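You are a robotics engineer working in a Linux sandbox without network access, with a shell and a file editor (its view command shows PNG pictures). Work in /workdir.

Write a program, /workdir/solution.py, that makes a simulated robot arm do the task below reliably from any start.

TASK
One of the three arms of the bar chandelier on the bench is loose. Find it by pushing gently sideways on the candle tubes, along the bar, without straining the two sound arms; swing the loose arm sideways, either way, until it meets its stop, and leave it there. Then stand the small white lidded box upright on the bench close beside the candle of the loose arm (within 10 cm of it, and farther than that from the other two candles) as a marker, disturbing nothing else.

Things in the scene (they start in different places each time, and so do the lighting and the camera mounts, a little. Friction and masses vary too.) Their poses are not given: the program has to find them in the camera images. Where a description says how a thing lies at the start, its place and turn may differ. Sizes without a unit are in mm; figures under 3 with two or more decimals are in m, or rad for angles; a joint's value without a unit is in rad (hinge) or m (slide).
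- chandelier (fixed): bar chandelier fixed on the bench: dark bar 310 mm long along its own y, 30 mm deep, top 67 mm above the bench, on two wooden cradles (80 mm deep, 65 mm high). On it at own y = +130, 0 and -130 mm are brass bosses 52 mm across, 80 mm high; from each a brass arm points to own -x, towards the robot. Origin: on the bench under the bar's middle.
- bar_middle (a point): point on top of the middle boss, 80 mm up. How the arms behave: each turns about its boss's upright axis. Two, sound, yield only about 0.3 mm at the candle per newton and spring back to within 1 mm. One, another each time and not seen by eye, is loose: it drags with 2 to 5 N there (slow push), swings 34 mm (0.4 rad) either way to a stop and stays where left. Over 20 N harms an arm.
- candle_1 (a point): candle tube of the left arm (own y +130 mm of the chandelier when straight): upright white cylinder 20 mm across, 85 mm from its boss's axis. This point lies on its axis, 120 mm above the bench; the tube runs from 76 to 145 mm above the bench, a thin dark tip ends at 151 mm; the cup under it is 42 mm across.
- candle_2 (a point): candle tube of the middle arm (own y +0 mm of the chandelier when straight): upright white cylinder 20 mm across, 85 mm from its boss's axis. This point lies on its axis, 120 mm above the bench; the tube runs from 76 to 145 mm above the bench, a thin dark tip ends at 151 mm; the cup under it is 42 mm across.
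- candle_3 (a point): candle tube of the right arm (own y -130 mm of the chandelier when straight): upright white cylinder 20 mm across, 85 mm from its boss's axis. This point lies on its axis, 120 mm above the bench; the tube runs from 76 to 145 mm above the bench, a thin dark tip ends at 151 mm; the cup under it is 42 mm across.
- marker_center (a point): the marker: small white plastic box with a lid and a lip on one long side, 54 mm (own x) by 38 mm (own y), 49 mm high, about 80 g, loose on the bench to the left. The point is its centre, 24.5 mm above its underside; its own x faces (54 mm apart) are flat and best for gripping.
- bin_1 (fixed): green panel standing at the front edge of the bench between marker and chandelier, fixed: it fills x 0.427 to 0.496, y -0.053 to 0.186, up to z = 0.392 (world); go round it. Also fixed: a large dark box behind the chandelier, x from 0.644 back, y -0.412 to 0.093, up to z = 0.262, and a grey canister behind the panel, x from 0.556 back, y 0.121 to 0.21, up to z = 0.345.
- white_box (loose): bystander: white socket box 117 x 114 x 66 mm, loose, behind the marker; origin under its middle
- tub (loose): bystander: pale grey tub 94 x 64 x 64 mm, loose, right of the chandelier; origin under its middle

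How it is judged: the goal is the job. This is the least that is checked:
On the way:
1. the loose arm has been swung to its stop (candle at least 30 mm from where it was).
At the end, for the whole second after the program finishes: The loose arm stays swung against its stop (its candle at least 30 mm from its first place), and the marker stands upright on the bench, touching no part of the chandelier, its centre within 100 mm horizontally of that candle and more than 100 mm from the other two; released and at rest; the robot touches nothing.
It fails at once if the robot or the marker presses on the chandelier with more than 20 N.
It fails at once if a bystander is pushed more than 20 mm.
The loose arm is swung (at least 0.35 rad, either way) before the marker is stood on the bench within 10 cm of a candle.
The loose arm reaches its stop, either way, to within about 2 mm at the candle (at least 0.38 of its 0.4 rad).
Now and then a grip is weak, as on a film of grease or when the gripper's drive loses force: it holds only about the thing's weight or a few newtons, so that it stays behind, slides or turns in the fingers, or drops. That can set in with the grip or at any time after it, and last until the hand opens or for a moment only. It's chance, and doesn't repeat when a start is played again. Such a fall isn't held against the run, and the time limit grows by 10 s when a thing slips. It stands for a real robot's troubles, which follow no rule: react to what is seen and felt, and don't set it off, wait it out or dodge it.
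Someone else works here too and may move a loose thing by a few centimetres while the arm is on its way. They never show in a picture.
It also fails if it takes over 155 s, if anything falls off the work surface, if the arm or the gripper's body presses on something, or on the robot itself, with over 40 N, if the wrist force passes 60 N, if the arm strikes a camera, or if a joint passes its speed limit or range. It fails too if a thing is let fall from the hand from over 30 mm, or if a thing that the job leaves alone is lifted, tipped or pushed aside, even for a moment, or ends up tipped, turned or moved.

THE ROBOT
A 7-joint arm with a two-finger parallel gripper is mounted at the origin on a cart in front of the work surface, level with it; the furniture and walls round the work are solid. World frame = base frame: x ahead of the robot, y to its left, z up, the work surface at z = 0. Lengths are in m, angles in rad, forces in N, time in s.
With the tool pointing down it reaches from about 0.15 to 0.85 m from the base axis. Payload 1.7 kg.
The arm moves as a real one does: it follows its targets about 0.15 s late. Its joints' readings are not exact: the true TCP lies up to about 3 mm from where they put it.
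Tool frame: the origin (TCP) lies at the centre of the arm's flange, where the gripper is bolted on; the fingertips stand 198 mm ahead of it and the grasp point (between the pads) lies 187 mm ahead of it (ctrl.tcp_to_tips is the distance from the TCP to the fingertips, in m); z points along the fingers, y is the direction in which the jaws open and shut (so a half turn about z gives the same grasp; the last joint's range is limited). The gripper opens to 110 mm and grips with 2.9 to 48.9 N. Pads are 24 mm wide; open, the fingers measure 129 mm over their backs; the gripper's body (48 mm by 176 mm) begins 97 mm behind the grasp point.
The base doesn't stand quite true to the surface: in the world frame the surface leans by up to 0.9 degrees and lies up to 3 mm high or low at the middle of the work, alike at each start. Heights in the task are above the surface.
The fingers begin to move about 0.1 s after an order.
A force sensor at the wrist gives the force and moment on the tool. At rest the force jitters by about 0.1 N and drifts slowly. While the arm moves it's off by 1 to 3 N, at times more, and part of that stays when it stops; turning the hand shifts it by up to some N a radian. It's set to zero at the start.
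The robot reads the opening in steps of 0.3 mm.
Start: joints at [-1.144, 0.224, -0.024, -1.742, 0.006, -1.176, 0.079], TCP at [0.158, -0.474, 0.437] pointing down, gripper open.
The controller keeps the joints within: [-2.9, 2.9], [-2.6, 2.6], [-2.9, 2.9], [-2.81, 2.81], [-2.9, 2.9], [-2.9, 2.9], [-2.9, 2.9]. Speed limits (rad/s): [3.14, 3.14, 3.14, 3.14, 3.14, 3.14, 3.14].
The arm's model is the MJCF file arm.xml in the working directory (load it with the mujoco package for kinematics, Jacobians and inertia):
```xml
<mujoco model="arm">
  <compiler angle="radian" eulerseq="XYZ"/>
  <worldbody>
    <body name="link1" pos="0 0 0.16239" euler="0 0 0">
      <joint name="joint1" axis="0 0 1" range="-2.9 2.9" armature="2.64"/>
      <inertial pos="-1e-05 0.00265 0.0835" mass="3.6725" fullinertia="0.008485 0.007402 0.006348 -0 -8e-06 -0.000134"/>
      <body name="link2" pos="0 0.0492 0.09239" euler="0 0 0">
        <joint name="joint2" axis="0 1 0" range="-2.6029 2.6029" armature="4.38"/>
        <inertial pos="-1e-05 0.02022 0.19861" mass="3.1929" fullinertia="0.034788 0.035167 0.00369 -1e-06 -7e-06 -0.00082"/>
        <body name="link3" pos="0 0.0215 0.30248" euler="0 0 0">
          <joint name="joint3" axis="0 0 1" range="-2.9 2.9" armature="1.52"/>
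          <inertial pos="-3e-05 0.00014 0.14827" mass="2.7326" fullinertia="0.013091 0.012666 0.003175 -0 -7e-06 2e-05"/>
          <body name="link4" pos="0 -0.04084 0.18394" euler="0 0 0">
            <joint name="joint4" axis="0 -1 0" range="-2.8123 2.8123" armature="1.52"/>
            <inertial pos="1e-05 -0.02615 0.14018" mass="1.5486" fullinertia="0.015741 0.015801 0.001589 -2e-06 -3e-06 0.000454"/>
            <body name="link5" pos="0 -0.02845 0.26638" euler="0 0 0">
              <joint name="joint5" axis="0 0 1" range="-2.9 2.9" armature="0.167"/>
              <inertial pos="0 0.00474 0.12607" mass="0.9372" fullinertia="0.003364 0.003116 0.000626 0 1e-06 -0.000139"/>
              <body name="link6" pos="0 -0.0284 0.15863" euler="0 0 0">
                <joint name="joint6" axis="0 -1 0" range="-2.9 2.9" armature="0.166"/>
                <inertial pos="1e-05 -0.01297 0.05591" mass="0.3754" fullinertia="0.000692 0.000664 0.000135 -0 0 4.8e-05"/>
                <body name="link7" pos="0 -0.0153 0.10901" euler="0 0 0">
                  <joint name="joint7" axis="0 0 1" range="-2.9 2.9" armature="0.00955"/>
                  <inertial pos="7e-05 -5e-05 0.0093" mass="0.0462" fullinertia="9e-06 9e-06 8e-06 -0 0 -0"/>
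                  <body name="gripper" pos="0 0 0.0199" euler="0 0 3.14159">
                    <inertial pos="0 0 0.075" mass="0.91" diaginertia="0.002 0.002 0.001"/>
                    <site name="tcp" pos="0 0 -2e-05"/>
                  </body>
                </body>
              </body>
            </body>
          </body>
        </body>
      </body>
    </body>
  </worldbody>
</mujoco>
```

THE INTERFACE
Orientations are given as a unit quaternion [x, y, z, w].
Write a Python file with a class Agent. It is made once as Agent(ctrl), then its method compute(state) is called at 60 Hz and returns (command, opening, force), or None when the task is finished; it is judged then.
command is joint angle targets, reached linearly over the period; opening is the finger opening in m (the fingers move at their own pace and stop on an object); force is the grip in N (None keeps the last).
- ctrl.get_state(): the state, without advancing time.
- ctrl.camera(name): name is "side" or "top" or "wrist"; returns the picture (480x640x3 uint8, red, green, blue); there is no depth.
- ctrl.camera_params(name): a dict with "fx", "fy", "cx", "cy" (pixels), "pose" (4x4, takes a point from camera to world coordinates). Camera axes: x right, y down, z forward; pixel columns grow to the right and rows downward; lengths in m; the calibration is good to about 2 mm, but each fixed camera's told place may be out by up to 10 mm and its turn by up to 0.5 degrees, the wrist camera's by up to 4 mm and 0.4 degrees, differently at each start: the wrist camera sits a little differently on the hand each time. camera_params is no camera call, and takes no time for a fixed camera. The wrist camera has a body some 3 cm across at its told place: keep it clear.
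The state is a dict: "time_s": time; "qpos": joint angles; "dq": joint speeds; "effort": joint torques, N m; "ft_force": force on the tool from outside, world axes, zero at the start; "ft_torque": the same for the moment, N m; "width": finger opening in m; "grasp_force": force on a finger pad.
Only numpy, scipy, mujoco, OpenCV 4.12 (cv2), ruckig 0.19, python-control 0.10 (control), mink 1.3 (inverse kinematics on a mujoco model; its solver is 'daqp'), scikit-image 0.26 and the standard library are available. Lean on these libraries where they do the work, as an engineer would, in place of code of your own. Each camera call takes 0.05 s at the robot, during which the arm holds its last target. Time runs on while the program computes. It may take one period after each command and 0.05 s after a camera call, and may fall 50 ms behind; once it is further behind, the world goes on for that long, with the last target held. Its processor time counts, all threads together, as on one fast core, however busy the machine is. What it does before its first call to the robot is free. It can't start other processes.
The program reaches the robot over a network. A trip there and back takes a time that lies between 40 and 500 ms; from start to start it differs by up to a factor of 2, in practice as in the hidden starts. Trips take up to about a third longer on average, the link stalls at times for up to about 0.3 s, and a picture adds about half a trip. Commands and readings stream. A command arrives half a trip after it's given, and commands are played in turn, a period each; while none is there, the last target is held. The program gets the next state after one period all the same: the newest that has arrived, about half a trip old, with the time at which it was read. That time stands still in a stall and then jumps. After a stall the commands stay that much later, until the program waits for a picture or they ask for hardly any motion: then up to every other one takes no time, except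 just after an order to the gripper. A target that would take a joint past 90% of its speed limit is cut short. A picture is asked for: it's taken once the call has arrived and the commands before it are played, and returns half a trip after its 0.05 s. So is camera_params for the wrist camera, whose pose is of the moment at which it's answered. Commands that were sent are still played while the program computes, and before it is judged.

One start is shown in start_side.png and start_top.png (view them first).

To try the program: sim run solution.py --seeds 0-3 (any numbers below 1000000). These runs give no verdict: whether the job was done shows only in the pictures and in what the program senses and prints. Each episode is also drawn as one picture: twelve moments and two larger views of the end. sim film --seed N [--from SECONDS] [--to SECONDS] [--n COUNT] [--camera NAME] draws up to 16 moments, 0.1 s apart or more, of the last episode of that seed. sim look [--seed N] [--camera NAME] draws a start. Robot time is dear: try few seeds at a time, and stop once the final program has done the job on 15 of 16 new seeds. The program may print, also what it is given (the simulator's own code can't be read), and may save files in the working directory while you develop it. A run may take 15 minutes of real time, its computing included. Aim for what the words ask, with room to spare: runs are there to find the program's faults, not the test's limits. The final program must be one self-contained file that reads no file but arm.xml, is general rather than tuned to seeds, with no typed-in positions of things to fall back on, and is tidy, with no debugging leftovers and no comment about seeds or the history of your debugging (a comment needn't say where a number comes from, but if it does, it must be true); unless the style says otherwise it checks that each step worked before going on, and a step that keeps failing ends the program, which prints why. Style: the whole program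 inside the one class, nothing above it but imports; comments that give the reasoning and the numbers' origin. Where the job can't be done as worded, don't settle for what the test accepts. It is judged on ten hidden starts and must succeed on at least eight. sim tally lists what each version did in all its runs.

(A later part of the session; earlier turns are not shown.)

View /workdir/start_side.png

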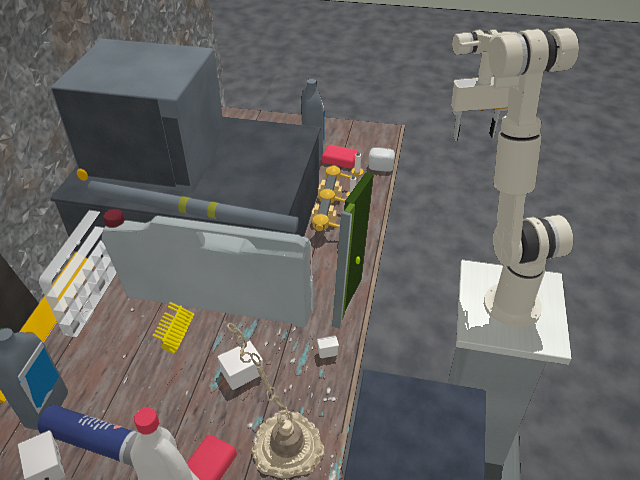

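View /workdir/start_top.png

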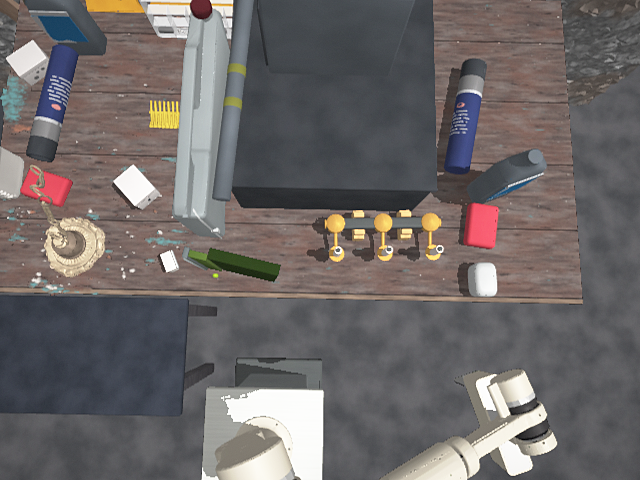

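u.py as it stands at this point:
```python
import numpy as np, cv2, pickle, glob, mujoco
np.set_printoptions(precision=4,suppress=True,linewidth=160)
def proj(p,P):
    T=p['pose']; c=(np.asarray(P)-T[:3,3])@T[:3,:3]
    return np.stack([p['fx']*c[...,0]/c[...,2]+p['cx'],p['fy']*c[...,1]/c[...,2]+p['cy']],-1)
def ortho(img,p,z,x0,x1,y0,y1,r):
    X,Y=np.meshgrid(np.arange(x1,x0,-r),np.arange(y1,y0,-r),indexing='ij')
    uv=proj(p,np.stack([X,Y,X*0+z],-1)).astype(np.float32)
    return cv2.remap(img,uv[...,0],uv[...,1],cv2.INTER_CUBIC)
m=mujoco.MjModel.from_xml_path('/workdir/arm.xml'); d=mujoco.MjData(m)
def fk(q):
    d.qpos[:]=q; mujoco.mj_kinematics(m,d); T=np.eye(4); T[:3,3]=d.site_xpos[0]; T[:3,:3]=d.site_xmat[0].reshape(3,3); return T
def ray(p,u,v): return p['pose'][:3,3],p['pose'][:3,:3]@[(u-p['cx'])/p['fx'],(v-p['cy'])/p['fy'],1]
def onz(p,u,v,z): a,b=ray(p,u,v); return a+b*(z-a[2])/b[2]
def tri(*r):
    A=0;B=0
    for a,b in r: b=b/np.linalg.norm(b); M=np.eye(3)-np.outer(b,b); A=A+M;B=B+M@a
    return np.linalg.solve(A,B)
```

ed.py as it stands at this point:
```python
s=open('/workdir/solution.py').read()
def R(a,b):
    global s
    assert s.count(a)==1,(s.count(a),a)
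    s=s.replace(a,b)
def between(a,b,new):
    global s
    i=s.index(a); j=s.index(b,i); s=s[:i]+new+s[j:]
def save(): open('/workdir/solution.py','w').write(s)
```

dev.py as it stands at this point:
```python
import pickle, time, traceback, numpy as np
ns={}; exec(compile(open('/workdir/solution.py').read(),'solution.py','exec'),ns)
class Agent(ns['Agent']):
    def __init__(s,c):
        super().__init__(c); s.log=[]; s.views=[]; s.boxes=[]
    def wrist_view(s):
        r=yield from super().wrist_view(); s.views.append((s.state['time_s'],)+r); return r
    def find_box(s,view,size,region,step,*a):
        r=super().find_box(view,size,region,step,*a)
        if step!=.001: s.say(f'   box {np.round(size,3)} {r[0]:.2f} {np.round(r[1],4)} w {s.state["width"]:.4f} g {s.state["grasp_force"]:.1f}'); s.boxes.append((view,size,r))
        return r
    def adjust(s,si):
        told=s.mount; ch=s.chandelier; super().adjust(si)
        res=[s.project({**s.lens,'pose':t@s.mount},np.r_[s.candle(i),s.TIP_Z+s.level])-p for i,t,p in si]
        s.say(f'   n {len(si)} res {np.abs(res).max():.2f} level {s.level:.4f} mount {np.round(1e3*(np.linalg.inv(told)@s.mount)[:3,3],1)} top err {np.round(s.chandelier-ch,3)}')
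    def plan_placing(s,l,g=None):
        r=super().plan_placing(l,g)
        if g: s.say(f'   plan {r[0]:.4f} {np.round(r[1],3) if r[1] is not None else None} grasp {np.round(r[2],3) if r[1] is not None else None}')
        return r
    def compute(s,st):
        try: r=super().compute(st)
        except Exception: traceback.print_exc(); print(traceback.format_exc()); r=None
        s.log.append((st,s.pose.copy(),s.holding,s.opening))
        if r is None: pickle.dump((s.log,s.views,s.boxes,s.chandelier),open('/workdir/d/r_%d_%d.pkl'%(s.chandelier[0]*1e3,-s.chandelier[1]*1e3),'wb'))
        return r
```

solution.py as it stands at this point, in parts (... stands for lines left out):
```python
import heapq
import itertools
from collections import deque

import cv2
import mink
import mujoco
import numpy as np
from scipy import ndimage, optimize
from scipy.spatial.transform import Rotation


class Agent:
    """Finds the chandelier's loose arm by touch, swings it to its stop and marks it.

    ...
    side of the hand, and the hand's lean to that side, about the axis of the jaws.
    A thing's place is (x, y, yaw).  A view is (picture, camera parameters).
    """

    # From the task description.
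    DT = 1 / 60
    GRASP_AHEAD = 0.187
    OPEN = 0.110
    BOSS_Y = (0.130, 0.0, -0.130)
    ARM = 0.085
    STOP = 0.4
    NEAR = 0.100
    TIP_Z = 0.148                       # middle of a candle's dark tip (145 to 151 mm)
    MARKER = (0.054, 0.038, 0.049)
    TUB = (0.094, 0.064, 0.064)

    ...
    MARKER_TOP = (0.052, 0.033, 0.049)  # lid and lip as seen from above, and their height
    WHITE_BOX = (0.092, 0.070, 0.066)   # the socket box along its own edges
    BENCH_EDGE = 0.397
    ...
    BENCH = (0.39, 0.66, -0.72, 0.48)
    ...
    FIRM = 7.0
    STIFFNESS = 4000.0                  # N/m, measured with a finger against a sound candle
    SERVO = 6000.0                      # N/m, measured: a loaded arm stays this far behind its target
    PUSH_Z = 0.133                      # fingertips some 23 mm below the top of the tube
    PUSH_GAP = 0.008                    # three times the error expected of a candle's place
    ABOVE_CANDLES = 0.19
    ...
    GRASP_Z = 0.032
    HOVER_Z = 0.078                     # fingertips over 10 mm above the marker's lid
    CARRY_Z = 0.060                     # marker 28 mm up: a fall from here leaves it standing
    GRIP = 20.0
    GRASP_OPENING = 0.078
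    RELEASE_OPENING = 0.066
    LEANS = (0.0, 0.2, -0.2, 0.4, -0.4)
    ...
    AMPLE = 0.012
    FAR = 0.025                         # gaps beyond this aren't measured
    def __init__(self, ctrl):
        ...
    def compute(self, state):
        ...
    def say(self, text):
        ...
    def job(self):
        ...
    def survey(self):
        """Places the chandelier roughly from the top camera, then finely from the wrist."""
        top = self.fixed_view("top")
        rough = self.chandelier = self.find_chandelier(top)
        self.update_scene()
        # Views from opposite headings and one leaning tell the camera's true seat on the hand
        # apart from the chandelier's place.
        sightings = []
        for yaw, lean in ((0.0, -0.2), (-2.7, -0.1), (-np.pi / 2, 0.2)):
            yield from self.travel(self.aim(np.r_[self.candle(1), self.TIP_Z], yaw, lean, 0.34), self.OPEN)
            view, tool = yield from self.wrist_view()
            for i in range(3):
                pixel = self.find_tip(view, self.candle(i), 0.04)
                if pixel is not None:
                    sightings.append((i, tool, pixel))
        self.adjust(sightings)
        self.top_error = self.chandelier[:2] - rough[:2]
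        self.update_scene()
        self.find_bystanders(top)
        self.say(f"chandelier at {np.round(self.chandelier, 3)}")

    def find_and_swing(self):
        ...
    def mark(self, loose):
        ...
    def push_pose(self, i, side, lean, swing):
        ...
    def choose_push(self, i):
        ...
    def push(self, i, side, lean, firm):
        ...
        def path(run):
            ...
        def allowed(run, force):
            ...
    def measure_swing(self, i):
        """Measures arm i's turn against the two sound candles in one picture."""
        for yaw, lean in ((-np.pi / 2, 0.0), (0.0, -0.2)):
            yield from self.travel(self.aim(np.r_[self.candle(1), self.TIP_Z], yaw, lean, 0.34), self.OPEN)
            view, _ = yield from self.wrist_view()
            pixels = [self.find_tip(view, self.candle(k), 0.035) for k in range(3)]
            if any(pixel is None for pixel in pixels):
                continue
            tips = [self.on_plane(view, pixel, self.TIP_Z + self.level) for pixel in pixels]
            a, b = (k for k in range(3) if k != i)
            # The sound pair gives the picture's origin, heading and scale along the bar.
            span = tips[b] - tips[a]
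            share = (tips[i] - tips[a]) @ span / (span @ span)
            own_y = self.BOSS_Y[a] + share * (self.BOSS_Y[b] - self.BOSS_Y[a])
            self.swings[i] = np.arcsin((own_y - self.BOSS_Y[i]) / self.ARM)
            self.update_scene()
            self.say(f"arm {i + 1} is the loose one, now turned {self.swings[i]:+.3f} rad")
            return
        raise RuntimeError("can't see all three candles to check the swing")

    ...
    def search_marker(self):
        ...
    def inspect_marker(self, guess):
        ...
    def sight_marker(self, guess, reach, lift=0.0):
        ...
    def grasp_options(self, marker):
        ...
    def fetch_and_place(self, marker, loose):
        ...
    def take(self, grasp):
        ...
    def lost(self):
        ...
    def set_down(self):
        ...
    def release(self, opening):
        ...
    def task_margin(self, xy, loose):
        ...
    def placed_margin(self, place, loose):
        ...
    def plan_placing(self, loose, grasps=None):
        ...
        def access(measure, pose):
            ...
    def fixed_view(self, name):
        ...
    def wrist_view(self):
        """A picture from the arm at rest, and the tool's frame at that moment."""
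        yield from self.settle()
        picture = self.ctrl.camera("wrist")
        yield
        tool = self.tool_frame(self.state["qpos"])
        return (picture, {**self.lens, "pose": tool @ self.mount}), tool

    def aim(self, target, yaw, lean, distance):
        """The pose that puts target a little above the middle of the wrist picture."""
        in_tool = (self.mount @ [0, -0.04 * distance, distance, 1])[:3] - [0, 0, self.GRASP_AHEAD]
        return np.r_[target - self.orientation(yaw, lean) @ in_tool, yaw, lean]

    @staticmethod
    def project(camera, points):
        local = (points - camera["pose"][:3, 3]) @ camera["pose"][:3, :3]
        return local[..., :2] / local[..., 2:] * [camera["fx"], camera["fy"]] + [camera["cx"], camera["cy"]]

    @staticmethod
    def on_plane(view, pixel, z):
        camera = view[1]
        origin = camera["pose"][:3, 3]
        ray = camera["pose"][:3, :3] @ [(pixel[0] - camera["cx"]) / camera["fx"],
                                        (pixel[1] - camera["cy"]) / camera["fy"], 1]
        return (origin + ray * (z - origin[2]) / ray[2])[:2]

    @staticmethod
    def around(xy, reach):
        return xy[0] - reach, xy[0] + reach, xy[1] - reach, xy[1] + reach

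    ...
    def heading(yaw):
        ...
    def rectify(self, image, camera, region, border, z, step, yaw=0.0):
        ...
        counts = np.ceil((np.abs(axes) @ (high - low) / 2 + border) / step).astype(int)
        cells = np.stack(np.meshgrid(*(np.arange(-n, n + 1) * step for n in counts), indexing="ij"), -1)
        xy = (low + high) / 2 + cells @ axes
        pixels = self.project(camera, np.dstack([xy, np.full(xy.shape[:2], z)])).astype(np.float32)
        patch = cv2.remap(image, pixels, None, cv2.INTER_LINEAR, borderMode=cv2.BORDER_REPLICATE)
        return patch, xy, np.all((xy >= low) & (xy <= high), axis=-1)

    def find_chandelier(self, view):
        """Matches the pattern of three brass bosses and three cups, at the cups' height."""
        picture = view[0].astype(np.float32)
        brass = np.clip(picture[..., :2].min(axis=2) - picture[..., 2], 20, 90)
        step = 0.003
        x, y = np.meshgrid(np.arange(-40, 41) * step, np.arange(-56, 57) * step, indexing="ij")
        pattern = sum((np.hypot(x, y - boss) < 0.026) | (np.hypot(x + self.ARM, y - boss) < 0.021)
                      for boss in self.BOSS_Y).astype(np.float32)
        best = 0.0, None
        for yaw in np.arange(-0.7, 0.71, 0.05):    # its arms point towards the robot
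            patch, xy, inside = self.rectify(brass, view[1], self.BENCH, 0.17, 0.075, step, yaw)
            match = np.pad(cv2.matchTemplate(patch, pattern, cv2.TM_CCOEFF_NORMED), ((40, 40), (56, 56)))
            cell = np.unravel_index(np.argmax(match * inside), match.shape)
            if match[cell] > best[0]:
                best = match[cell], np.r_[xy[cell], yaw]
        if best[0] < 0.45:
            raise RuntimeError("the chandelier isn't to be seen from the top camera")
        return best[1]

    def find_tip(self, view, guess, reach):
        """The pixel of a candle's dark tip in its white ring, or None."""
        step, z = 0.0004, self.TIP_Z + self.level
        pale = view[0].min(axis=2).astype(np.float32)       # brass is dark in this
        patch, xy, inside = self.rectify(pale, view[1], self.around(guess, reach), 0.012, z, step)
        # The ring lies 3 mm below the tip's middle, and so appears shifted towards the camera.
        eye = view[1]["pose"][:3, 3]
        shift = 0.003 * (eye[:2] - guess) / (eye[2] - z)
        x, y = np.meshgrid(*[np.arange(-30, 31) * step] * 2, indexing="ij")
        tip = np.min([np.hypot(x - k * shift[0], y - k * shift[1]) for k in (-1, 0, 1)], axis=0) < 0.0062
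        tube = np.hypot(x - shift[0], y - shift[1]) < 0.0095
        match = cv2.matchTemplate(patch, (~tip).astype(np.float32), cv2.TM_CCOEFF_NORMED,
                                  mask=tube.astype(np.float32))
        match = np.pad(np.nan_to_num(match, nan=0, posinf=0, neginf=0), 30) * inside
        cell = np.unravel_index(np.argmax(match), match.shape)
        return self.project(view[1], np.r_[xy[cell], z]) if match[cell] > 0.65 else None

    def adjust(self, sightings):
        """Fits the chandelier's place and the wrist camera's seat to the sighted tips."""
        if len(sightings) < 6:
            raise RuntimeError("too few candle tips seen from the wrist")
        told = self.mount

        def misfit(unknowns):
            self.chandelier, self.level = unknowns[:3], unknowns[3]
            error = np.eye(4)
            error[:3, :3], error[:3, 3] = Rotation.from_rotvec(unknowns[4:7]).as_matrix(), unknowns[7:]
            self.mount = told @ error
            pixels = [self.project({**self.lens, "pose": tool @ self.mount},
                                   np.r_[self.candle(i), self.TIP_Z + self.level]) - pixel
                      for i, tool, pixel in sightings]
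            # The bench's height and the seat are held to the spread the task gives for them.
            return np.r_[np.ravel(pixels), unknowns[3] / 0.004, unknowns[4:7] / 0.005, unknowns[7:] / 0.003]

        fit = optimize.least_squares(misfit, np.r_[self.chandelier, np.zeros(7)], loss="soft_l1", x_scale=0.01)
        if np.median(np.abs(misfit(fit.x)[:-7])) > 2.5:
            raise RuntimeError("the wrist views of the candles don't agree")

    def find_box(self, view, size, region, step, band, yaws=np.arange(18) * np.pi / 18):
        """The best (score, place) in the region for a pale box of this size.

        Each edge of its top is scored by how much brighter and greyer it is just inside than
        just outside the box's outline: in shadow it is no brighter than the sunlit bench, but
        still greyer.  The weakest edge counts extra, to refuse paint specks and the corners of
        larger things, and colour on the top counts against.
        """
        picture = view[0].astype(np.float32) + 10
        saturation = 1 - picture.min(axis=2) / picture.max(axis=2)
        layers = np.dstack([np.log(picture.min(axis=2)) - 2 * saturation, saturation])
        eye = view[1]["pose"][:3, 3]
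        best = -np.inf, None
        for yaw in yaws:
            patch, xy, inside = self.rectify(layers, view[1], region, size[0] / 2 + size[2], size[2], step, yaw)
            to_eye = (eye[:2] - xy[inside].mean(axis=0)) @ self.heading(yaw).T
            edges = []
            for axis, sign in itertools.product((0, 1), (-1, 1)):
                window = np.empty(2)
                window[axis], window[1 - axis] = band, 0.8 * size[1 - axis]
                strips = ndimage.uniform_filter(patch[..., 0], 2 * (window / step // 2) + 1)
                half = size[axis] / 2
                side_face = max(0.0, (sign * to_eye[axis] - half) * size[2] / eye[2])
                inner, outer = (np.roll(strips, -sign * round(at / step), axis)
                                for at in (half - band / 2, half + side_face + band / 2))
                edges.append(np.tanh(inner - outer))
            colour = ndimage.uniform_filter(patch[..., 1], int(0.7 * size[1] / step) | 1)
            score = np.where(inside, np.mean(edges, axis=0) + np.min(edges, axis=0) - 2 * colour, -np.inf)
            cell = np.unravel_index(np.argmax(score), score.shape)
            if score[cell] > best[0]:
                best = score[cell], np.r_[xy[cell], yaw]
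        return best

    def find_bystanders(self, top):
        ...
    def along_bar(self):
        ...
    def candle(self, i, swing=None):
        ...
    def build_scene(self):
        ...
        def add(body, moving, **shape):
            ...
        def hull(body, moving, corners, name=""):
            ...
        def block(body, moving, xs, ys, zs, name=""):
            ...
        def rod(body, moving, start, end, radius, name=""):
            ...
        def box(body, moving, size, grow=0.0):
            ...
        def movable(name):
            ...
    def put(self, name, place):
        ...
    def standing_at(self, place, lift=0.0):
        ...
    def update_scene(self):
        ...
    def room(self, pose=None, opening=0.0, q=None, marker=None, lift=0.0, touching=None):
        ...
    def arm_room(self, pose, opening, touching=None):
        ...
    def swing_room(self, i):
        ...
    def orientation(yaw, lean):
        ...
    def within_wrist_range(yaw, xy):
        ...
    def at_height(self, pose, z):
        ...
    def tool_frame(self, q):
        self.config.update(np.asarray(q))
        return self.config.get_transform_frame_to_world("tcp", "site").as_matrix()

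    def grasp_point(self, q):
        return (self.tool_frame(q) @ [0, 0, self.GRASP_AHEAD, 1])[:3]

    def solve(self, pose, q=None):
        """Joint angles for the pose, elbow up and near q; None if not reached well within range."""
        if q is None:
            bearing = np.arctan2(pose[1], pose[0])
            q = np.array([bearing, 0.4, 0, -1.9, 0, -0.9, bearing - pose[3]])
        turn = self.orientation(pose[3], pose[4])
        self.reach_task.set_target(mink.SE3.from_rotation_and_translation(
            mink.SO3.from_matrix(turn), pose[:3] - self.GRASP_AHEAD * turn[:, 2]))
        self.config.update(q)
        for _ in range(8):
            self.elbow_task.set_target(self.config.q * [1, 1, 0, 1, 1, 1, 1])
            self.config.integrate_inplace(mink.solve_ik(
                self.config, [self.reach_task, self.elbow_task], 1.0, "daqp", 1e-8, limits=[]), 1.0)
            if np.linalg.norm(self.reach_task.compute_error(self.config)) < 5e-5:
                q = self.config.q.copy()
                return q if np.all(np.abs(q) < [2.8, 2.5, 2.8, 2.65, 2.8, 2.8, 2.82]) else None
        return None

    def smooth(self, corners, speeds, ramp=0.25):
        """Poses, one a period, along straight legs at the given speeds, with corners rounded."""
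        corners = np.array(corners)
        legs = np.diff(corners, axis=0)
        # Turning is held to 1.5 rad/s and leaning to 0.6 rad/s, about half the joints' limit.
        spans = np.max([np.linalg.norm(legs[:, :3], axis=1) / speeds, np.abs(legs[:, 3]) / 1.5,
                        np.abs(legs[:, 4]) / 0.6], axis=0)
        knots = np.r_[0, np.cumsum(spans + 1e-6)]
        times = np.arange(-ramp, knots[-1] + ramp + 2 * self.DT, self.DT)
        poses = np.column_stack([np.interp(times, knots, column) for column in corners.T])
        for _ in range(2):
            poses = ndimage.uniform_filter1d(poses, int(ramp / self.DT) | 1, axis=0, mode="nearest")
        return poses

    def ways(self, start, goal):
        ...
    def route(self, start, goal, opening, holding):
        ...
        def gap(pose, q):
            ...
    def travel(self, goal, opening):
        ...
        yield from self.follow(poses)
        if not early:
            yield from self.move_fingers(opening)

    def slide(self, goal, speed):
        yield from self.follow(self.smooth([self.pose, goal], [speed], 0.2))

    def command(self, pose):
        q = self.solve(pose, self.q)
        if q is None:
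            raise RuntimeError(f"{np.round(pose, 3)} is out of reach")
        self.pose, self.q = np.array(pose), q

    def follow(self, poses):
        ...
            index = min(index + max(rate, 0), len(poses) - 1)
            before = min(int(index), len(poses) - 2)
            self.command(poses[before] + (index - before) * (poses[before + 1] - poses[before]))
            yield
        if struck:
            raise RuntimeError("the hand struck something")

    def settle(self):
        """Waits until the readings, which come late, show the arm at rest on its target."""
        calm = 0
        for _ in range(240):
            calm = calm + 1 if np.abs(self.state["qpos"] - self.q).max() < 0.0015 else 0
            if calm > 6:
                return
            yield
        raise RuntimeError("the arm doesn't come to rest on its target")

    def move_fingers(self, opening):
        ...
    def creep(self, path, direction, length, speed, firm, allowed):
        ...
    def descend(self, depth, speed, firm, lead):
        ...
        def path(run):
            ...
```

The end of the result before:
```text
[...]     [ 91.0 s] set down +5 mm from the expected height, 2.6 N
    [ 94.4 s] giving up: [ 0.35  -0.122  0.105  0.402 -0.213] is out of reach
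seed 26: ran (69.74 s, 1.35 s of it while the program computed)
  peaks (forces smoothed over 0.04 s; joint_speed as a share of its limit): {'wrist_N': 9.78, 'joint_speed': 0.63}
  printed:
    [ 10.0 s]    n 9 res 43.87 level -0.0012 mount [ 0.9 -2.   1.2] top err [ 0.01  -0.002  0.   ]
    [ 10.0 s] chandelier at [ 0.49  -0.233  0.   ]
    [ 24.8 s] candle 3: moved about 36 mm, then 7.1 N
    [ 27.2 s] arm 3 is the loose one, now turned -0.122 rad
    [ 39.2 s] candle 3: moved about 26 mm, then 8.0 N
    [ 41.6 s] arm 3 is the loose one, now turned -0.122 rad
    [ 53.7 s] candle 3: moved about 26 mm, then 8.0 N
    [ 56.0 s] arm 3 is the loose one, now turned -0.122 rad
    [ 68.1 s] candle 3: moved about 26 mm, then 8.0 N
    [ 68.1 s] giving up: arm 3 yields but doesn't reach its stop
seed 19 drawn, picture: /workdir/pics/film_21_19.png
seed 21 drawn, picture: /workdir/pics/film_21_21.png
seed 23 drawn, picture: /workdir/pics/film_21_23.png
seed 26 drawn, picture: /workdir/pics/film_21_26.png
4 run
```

```bash
cd /workdir; cat > vt.py <<'E'
from u import *
import sys
from solution import Agent
a=Agent(None); o=[]
for f in sys.argv[1:]:
  L,V,B,ch=pickle.load(open(f,'rb')); a.chandelier=ch; a.level=-.0017
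  for t,v,tool in V[:4]:
    im=v[0].copy()
    for i in range(3):
      p=a.find_tip(v,a.candle(i),.04)
      if p is not None: cv2.circle(im,tuple(p.round().astype(int)),2,(255,0,0),-1)
    o.append(im[:,80:560])
cv2.imwrite('pics/o.png',np.vstack([np.hstack(o[i:i+4]) for i in range(0,len(o),4)])[...,::-1])
E
ls d/r_*; python vt.py d/r_56[12]_20* d/r_4[89]*_23* d/r_5*_19*
```

View /workdir/pics/o.png

View /workdir/pics/film_21_23.png

```text
d/r_490_233.pkl
d/r_550_193.pkl
d/r_558_361.pkl
d/r_562_209.pkl
d/r_567_375.pkl
d/r_579_353.pkl
```

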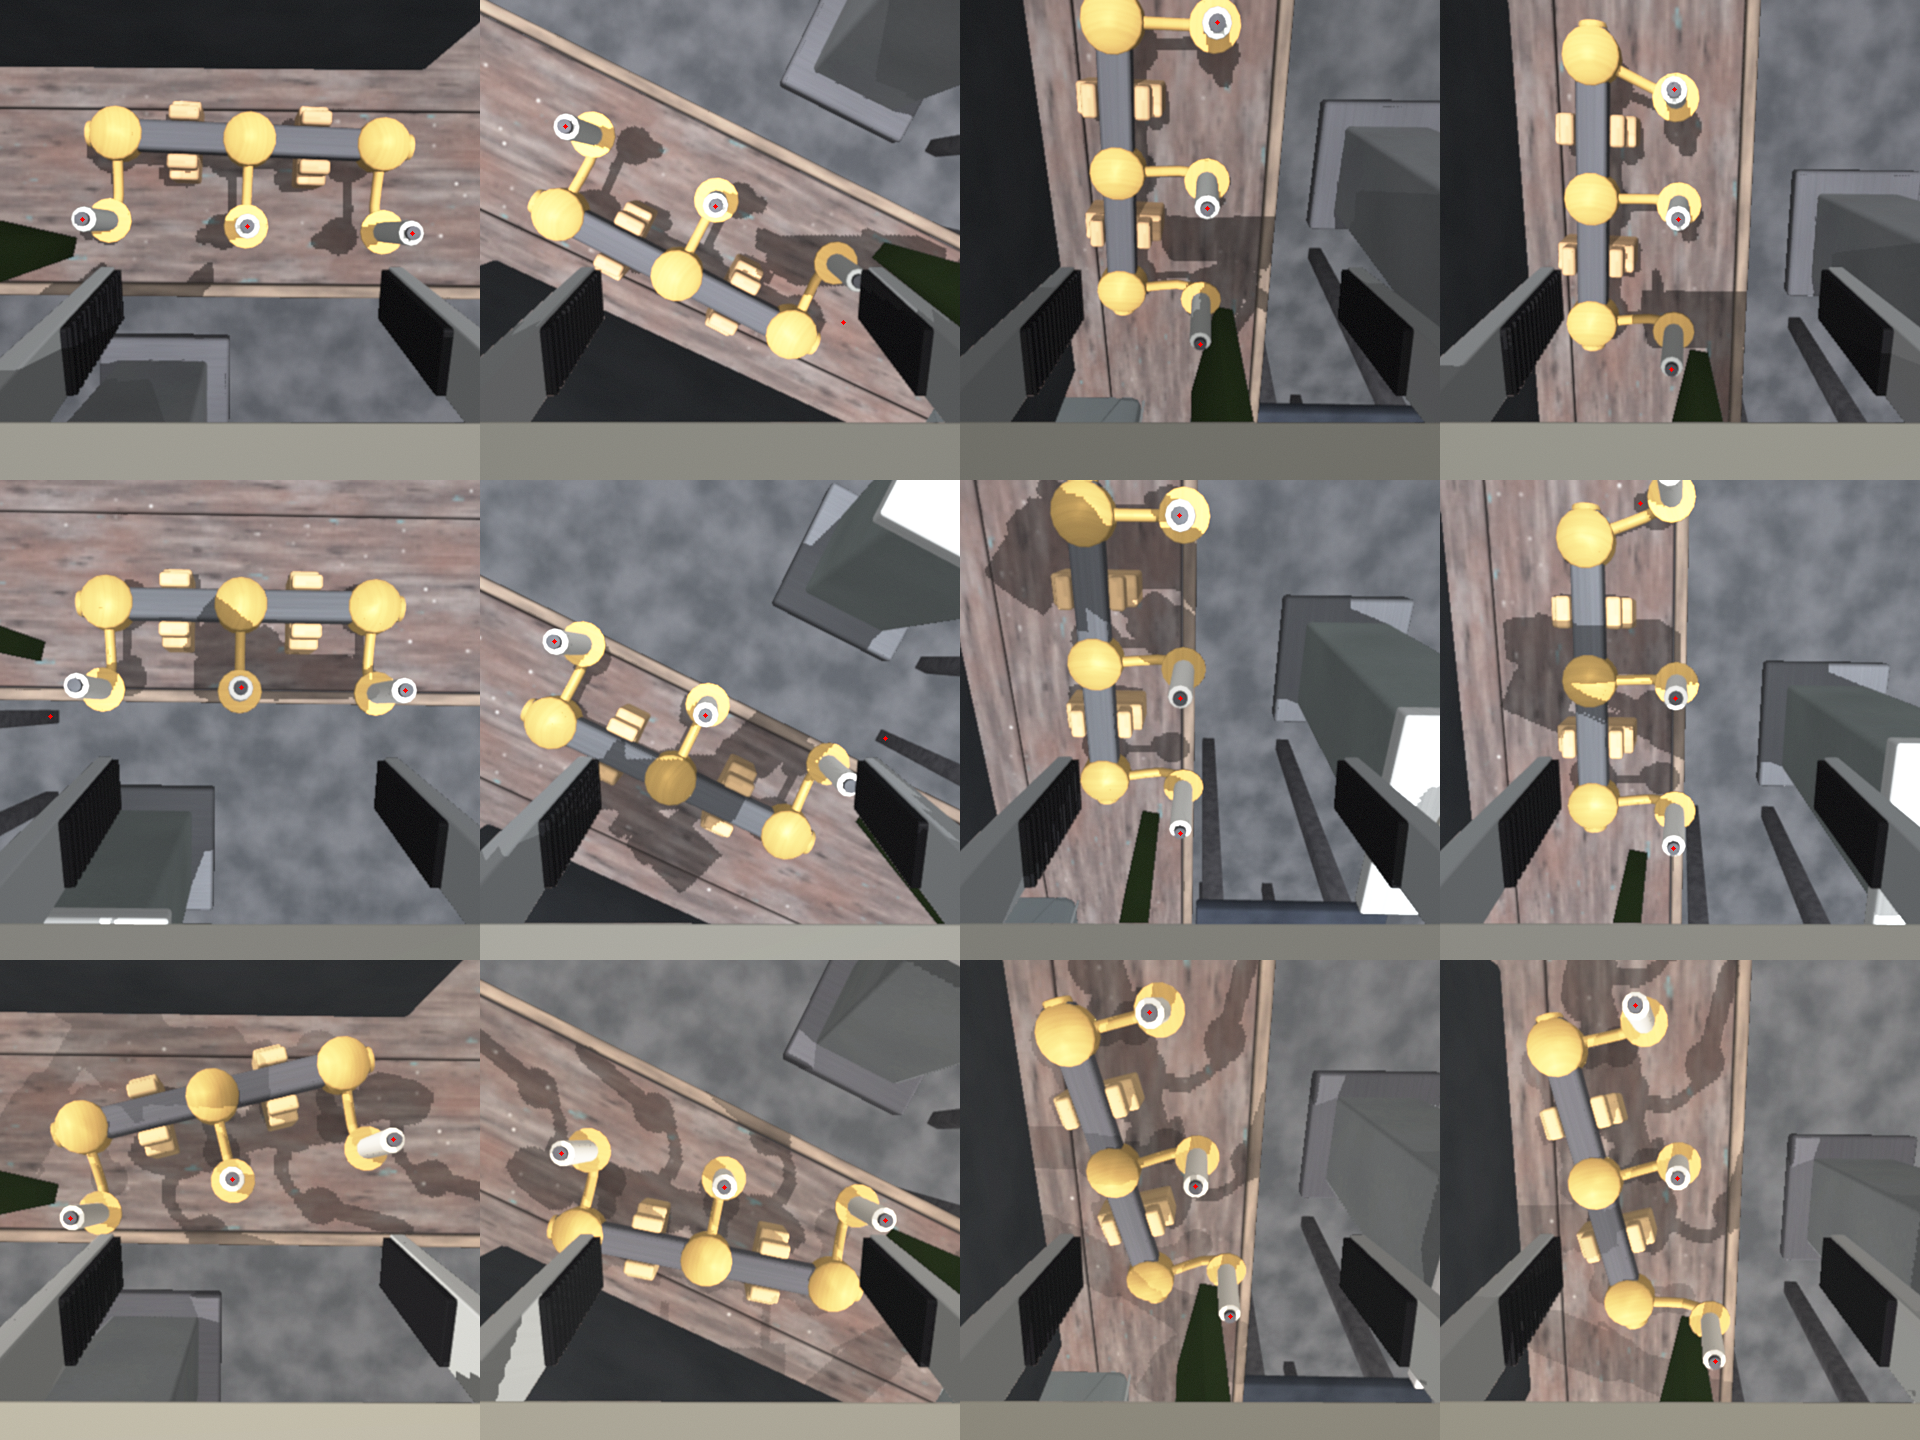

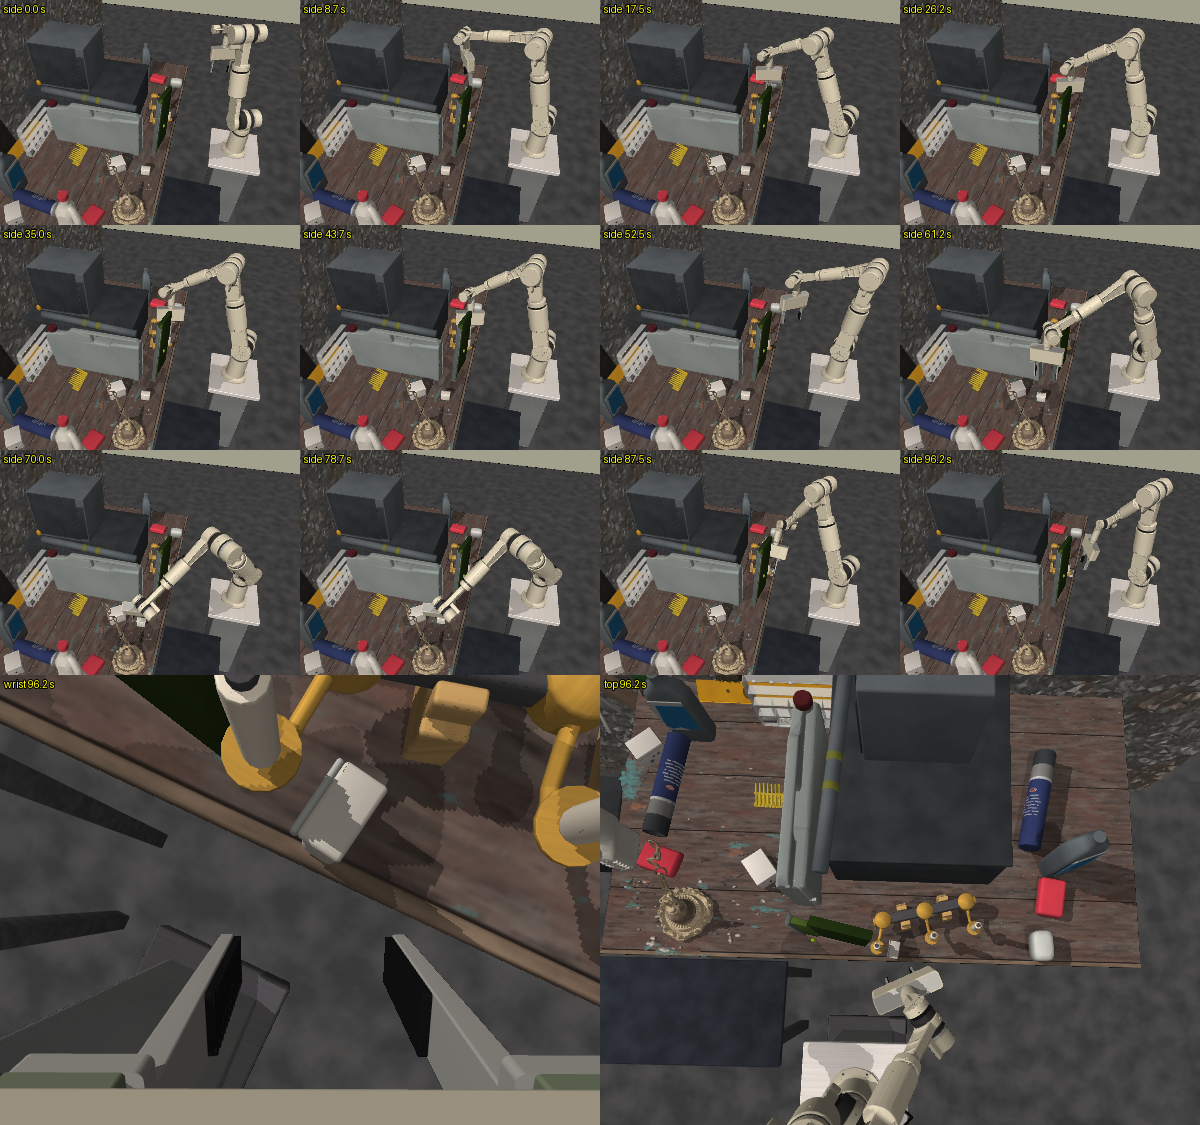

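```bash
cd /workdir; python - <<'E'
from ed import *
R('''        picture = view[0].astype(np.float32)
        brass = np.clip(picture[..., :2].min(axis=2) - picture[..., 2], 20, 90)
''','''        brass = self.brassiness(view[0])
''')
R('''    def find_chandelier(''','''    @staticmethod
    def brassiness(picture):
        """0 for the bench and grey things, 1 for brass, by how far blue falls short of red and green."""
        yellow = picture[..., :2].min(axis=2).astype(np.float32) - picture[..., 2]
        return np.clip((yellow - 20) / 70, 0, 1)

    def find_chandelier(''')
R('''        match = np.pad(np.nan_to_num(match, nan=0, posinf=0, neginf=0), 30) * inside
''','''        # Other dark spots have no brass cup under them.
        below = self.rectify(self.brassiness(view[0]), view[1], self.around(guess, reach), 0.012, 0.075, step)[0]
        on_cup = ndimage.uniform_filter(below, 0.036 / step) > 0.25
        match = np.pad(np.nan_to_num(match, nan=0, posinf=0, neginf=0), 30) * inside * on_cup
''')
R("ndimage.uniform_filter(below, 0.036 / step)","ndimage.uniform_filter(below, round(0.036 / step))")
R('''        for yaw, lean in ((0.0, -0.2), (-2.7, -0.1), (-np.pi / 2, 0.2)):
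            yield from self.travel(self.aim(np.r_[self.candle(1), self.TIP_Z], yaw, lean, 0.34), self.OPEN)
            view, tool = yield from self.wrist_view()
''','''        turned_back = np.arctan2(rough[1], rough[0]) - 2.7      # nearly as far as joint 7 goes
        for yaw, lean in ((rough[2], -0.2), (turned_back, -0.1), (-np.pi / 2, 0.15)):
            view, tool = yield from self.view_candles(yaw, lean)
''')
R('''        for yaw, lean in ((-np.pi / 2, 0.0), (0.0, -0.2)):
            yield from self.travel(self.aim(np.r_[self.candle(1), self.TIP_Z], yaw, lean, 0.34), self.OPEN)
            view, _ = yield from self.wrist_view()
''','''        for yaw in (self.chandelier[2], -np.pi / 2):
            view, _ = yield from self.view_candles(yaw, -0.2)
''')
R('''    def aim(self''','''    def view_candles(self, yaw, lean):
        """A wrist view from far enough above the candles to show all three."""
        middle = np.mean([self.candle(0), self.candle(2)], axis=0)
        yield from self.travel(self.aim(np.r_[middle, self.TIP_Z], yaw, lean, 0.38), self.OPEN)
        return (yield from self.wrist_view())

    def aim(self''')
R("-0.04 * distance","-0.06 * distance")
between('''        if len(sightings) < 6:''','''        def misfit''','''        told = self.mount

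''')
between('''        fit = optimize''','''    def find_box''','''        unknowns = np.r_[self.chandelier, np.zeros(7)]
        while len(sightings) >= 6:
            unknowns = optimize.least_squares(misfit, unknowns, loss="soft_l1", x_scale=0.01).x
            errors = np.linalg.norm(misfit(unknowns)[:-7].reshape(-1, 2), axis=1)
            if errors.max() < 3:        # pixels; true sightings agree to about one
                return
            sightings.pop(np.argmax(errors))
        raise RuntimeError("too few candle tips seen from the wrist that agree with one another")

''')
R("def solve(self, pose, q=None):","def solve(self, pose, q=None, spare=0.12):")
R("return q if np.all(np.abs(q) < [2.8, 2.5, 2.8, 2.65, 2.8, 2.8, 2.82]) else None","return q if np.all(np.abs(q) < self.JOINT_RANGE - spare) else None")
R("None if not reached well within range.","None if not reached with range to spare.")
R("    OPEN = 0.110\n","    OPEN = 0.110\n    JOINT_RANGE = np.array([2.9, 2.6, 2.9, 2.81, 2.9, 2.9, 2.9])\n")
between("    def command(self","    def settle(",'''    def joints_for(self, pose, q):
        q = self.solve(pose, q, spare=0.04)
        if q is None:
            raise RuntimeError(f"{np.round(pose, 3)} is out of reach")
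        return q

    def command(self, pose):
        self.pose, self.q = pose, self.joints_for(pose, self.q)

    def follow(self, poses):
        """Plays the poses.  Brakes along the path if the marker is lost or something is struck."""
        joints = np.array(list(itertools.accumulate(
            poses[1:], lambda q, pose: self.joints_for(pose, q), initial=self.q)))
        track = interpolate.make_interp_spline(np.arange(len(poses)), np.hstack([poses, joints]), k=1)
        # Slowed as a whole if a joint would pass 2.2 rad/s, 70 % of its limit.
        rate = 1 / max(1.0, np.abs(np.diff(joints, axis=0)).max() / (2.2 * self.DT))
        resting = np.mean(self.forces, axis=0)
        index, braking, struck = 0.0, False, False
        while rate > 0 and index < len(poses) - 1:
            # Well above the few newtons by which the sensor is off in motion.
            struck = struck or np.linalg.norm(self.forces[-1] - resting) > 14
            braking = braking or struck or self.lost()
            index = min(index + rate, len(poses) - 1)
            rate -= braking * self.DT / 0.25
            self.pose, self.q = np.split(track(index), [5])
            yield
        if struck:
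            raise RuntimeError("the hand struck something")

''')
R("from scipy import ndimage","from scipy import interpolate, ndimage")
R("        # Turning is held to 1.5 rad/s and leaning to 0.6 rad/s, about half the joints' limit.\n","        # Turning is held to 1.5 rad/s, and leaning, which swings the whole wrist, to 0.6 rad/s.\n")
save()
E
python vt.py d/r_56[12]_20* d/r_4[89]*_23* d/r_5*_19*;  sim run dev.py --seeds 26,23,33,42 | grep -v '0.06[46]\]'
```

View /workdir/pics/o.png

```text
seed 26: ran (2.82 s, 0.65 s of it while the program computed)
  peaks (forces smoothed over 0.04 s; joint_speed as a share of its limit): {'wrist_N': 0.02, 'joint_speed': 0.0}
  printed:
    [  0.0 s] giving up: no clear route to [ 0.544  0.187  0.353 -0.7   -0.2  ]
seed 23: ran (6.89 s, 0.62 s of it while the program computed)
  peaks (forces smoothed over 0.04 s; joint_speed as a share of its limit): {'wrist_N': 0.85, 'joint_speed': 0.21}
  printed:
    [  5.1 s] giving up: no clear route to [ 0.572 -0.594  0.356 -3.511 -0.1  ]
seed 33: ran (3.06 s, 0.81 s of it while the program computed)
  peaks (forces smoothed over 0.04 s; joint_speed as a share of its limit): {'wrist_N': 0.02, 'joint_speed': 0.0}
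  printed:
    [  0.0 s] giving up: no clear route to [ 0.517  0.165  0.353 -0.25  -0.2  ]
seed 42: ran (9.67 s, 0.56 s of it while the program computed)
  peaks (forces smoothed over 0.04 s; joint_speed as a share of its limit): {'wrist_N': 1.46, 'joint_speed': 0.49}
  printed:
    [  7.9 s] giving up: no clear route to [ 0.59   0.418  0.356 -2.212 -0.1  ]
seed 23 drawn, picture: /workdir/pics/film_25_23.png
seed 42 drawn, picture: /workdir/pics/film_25_42.png
4 run
```

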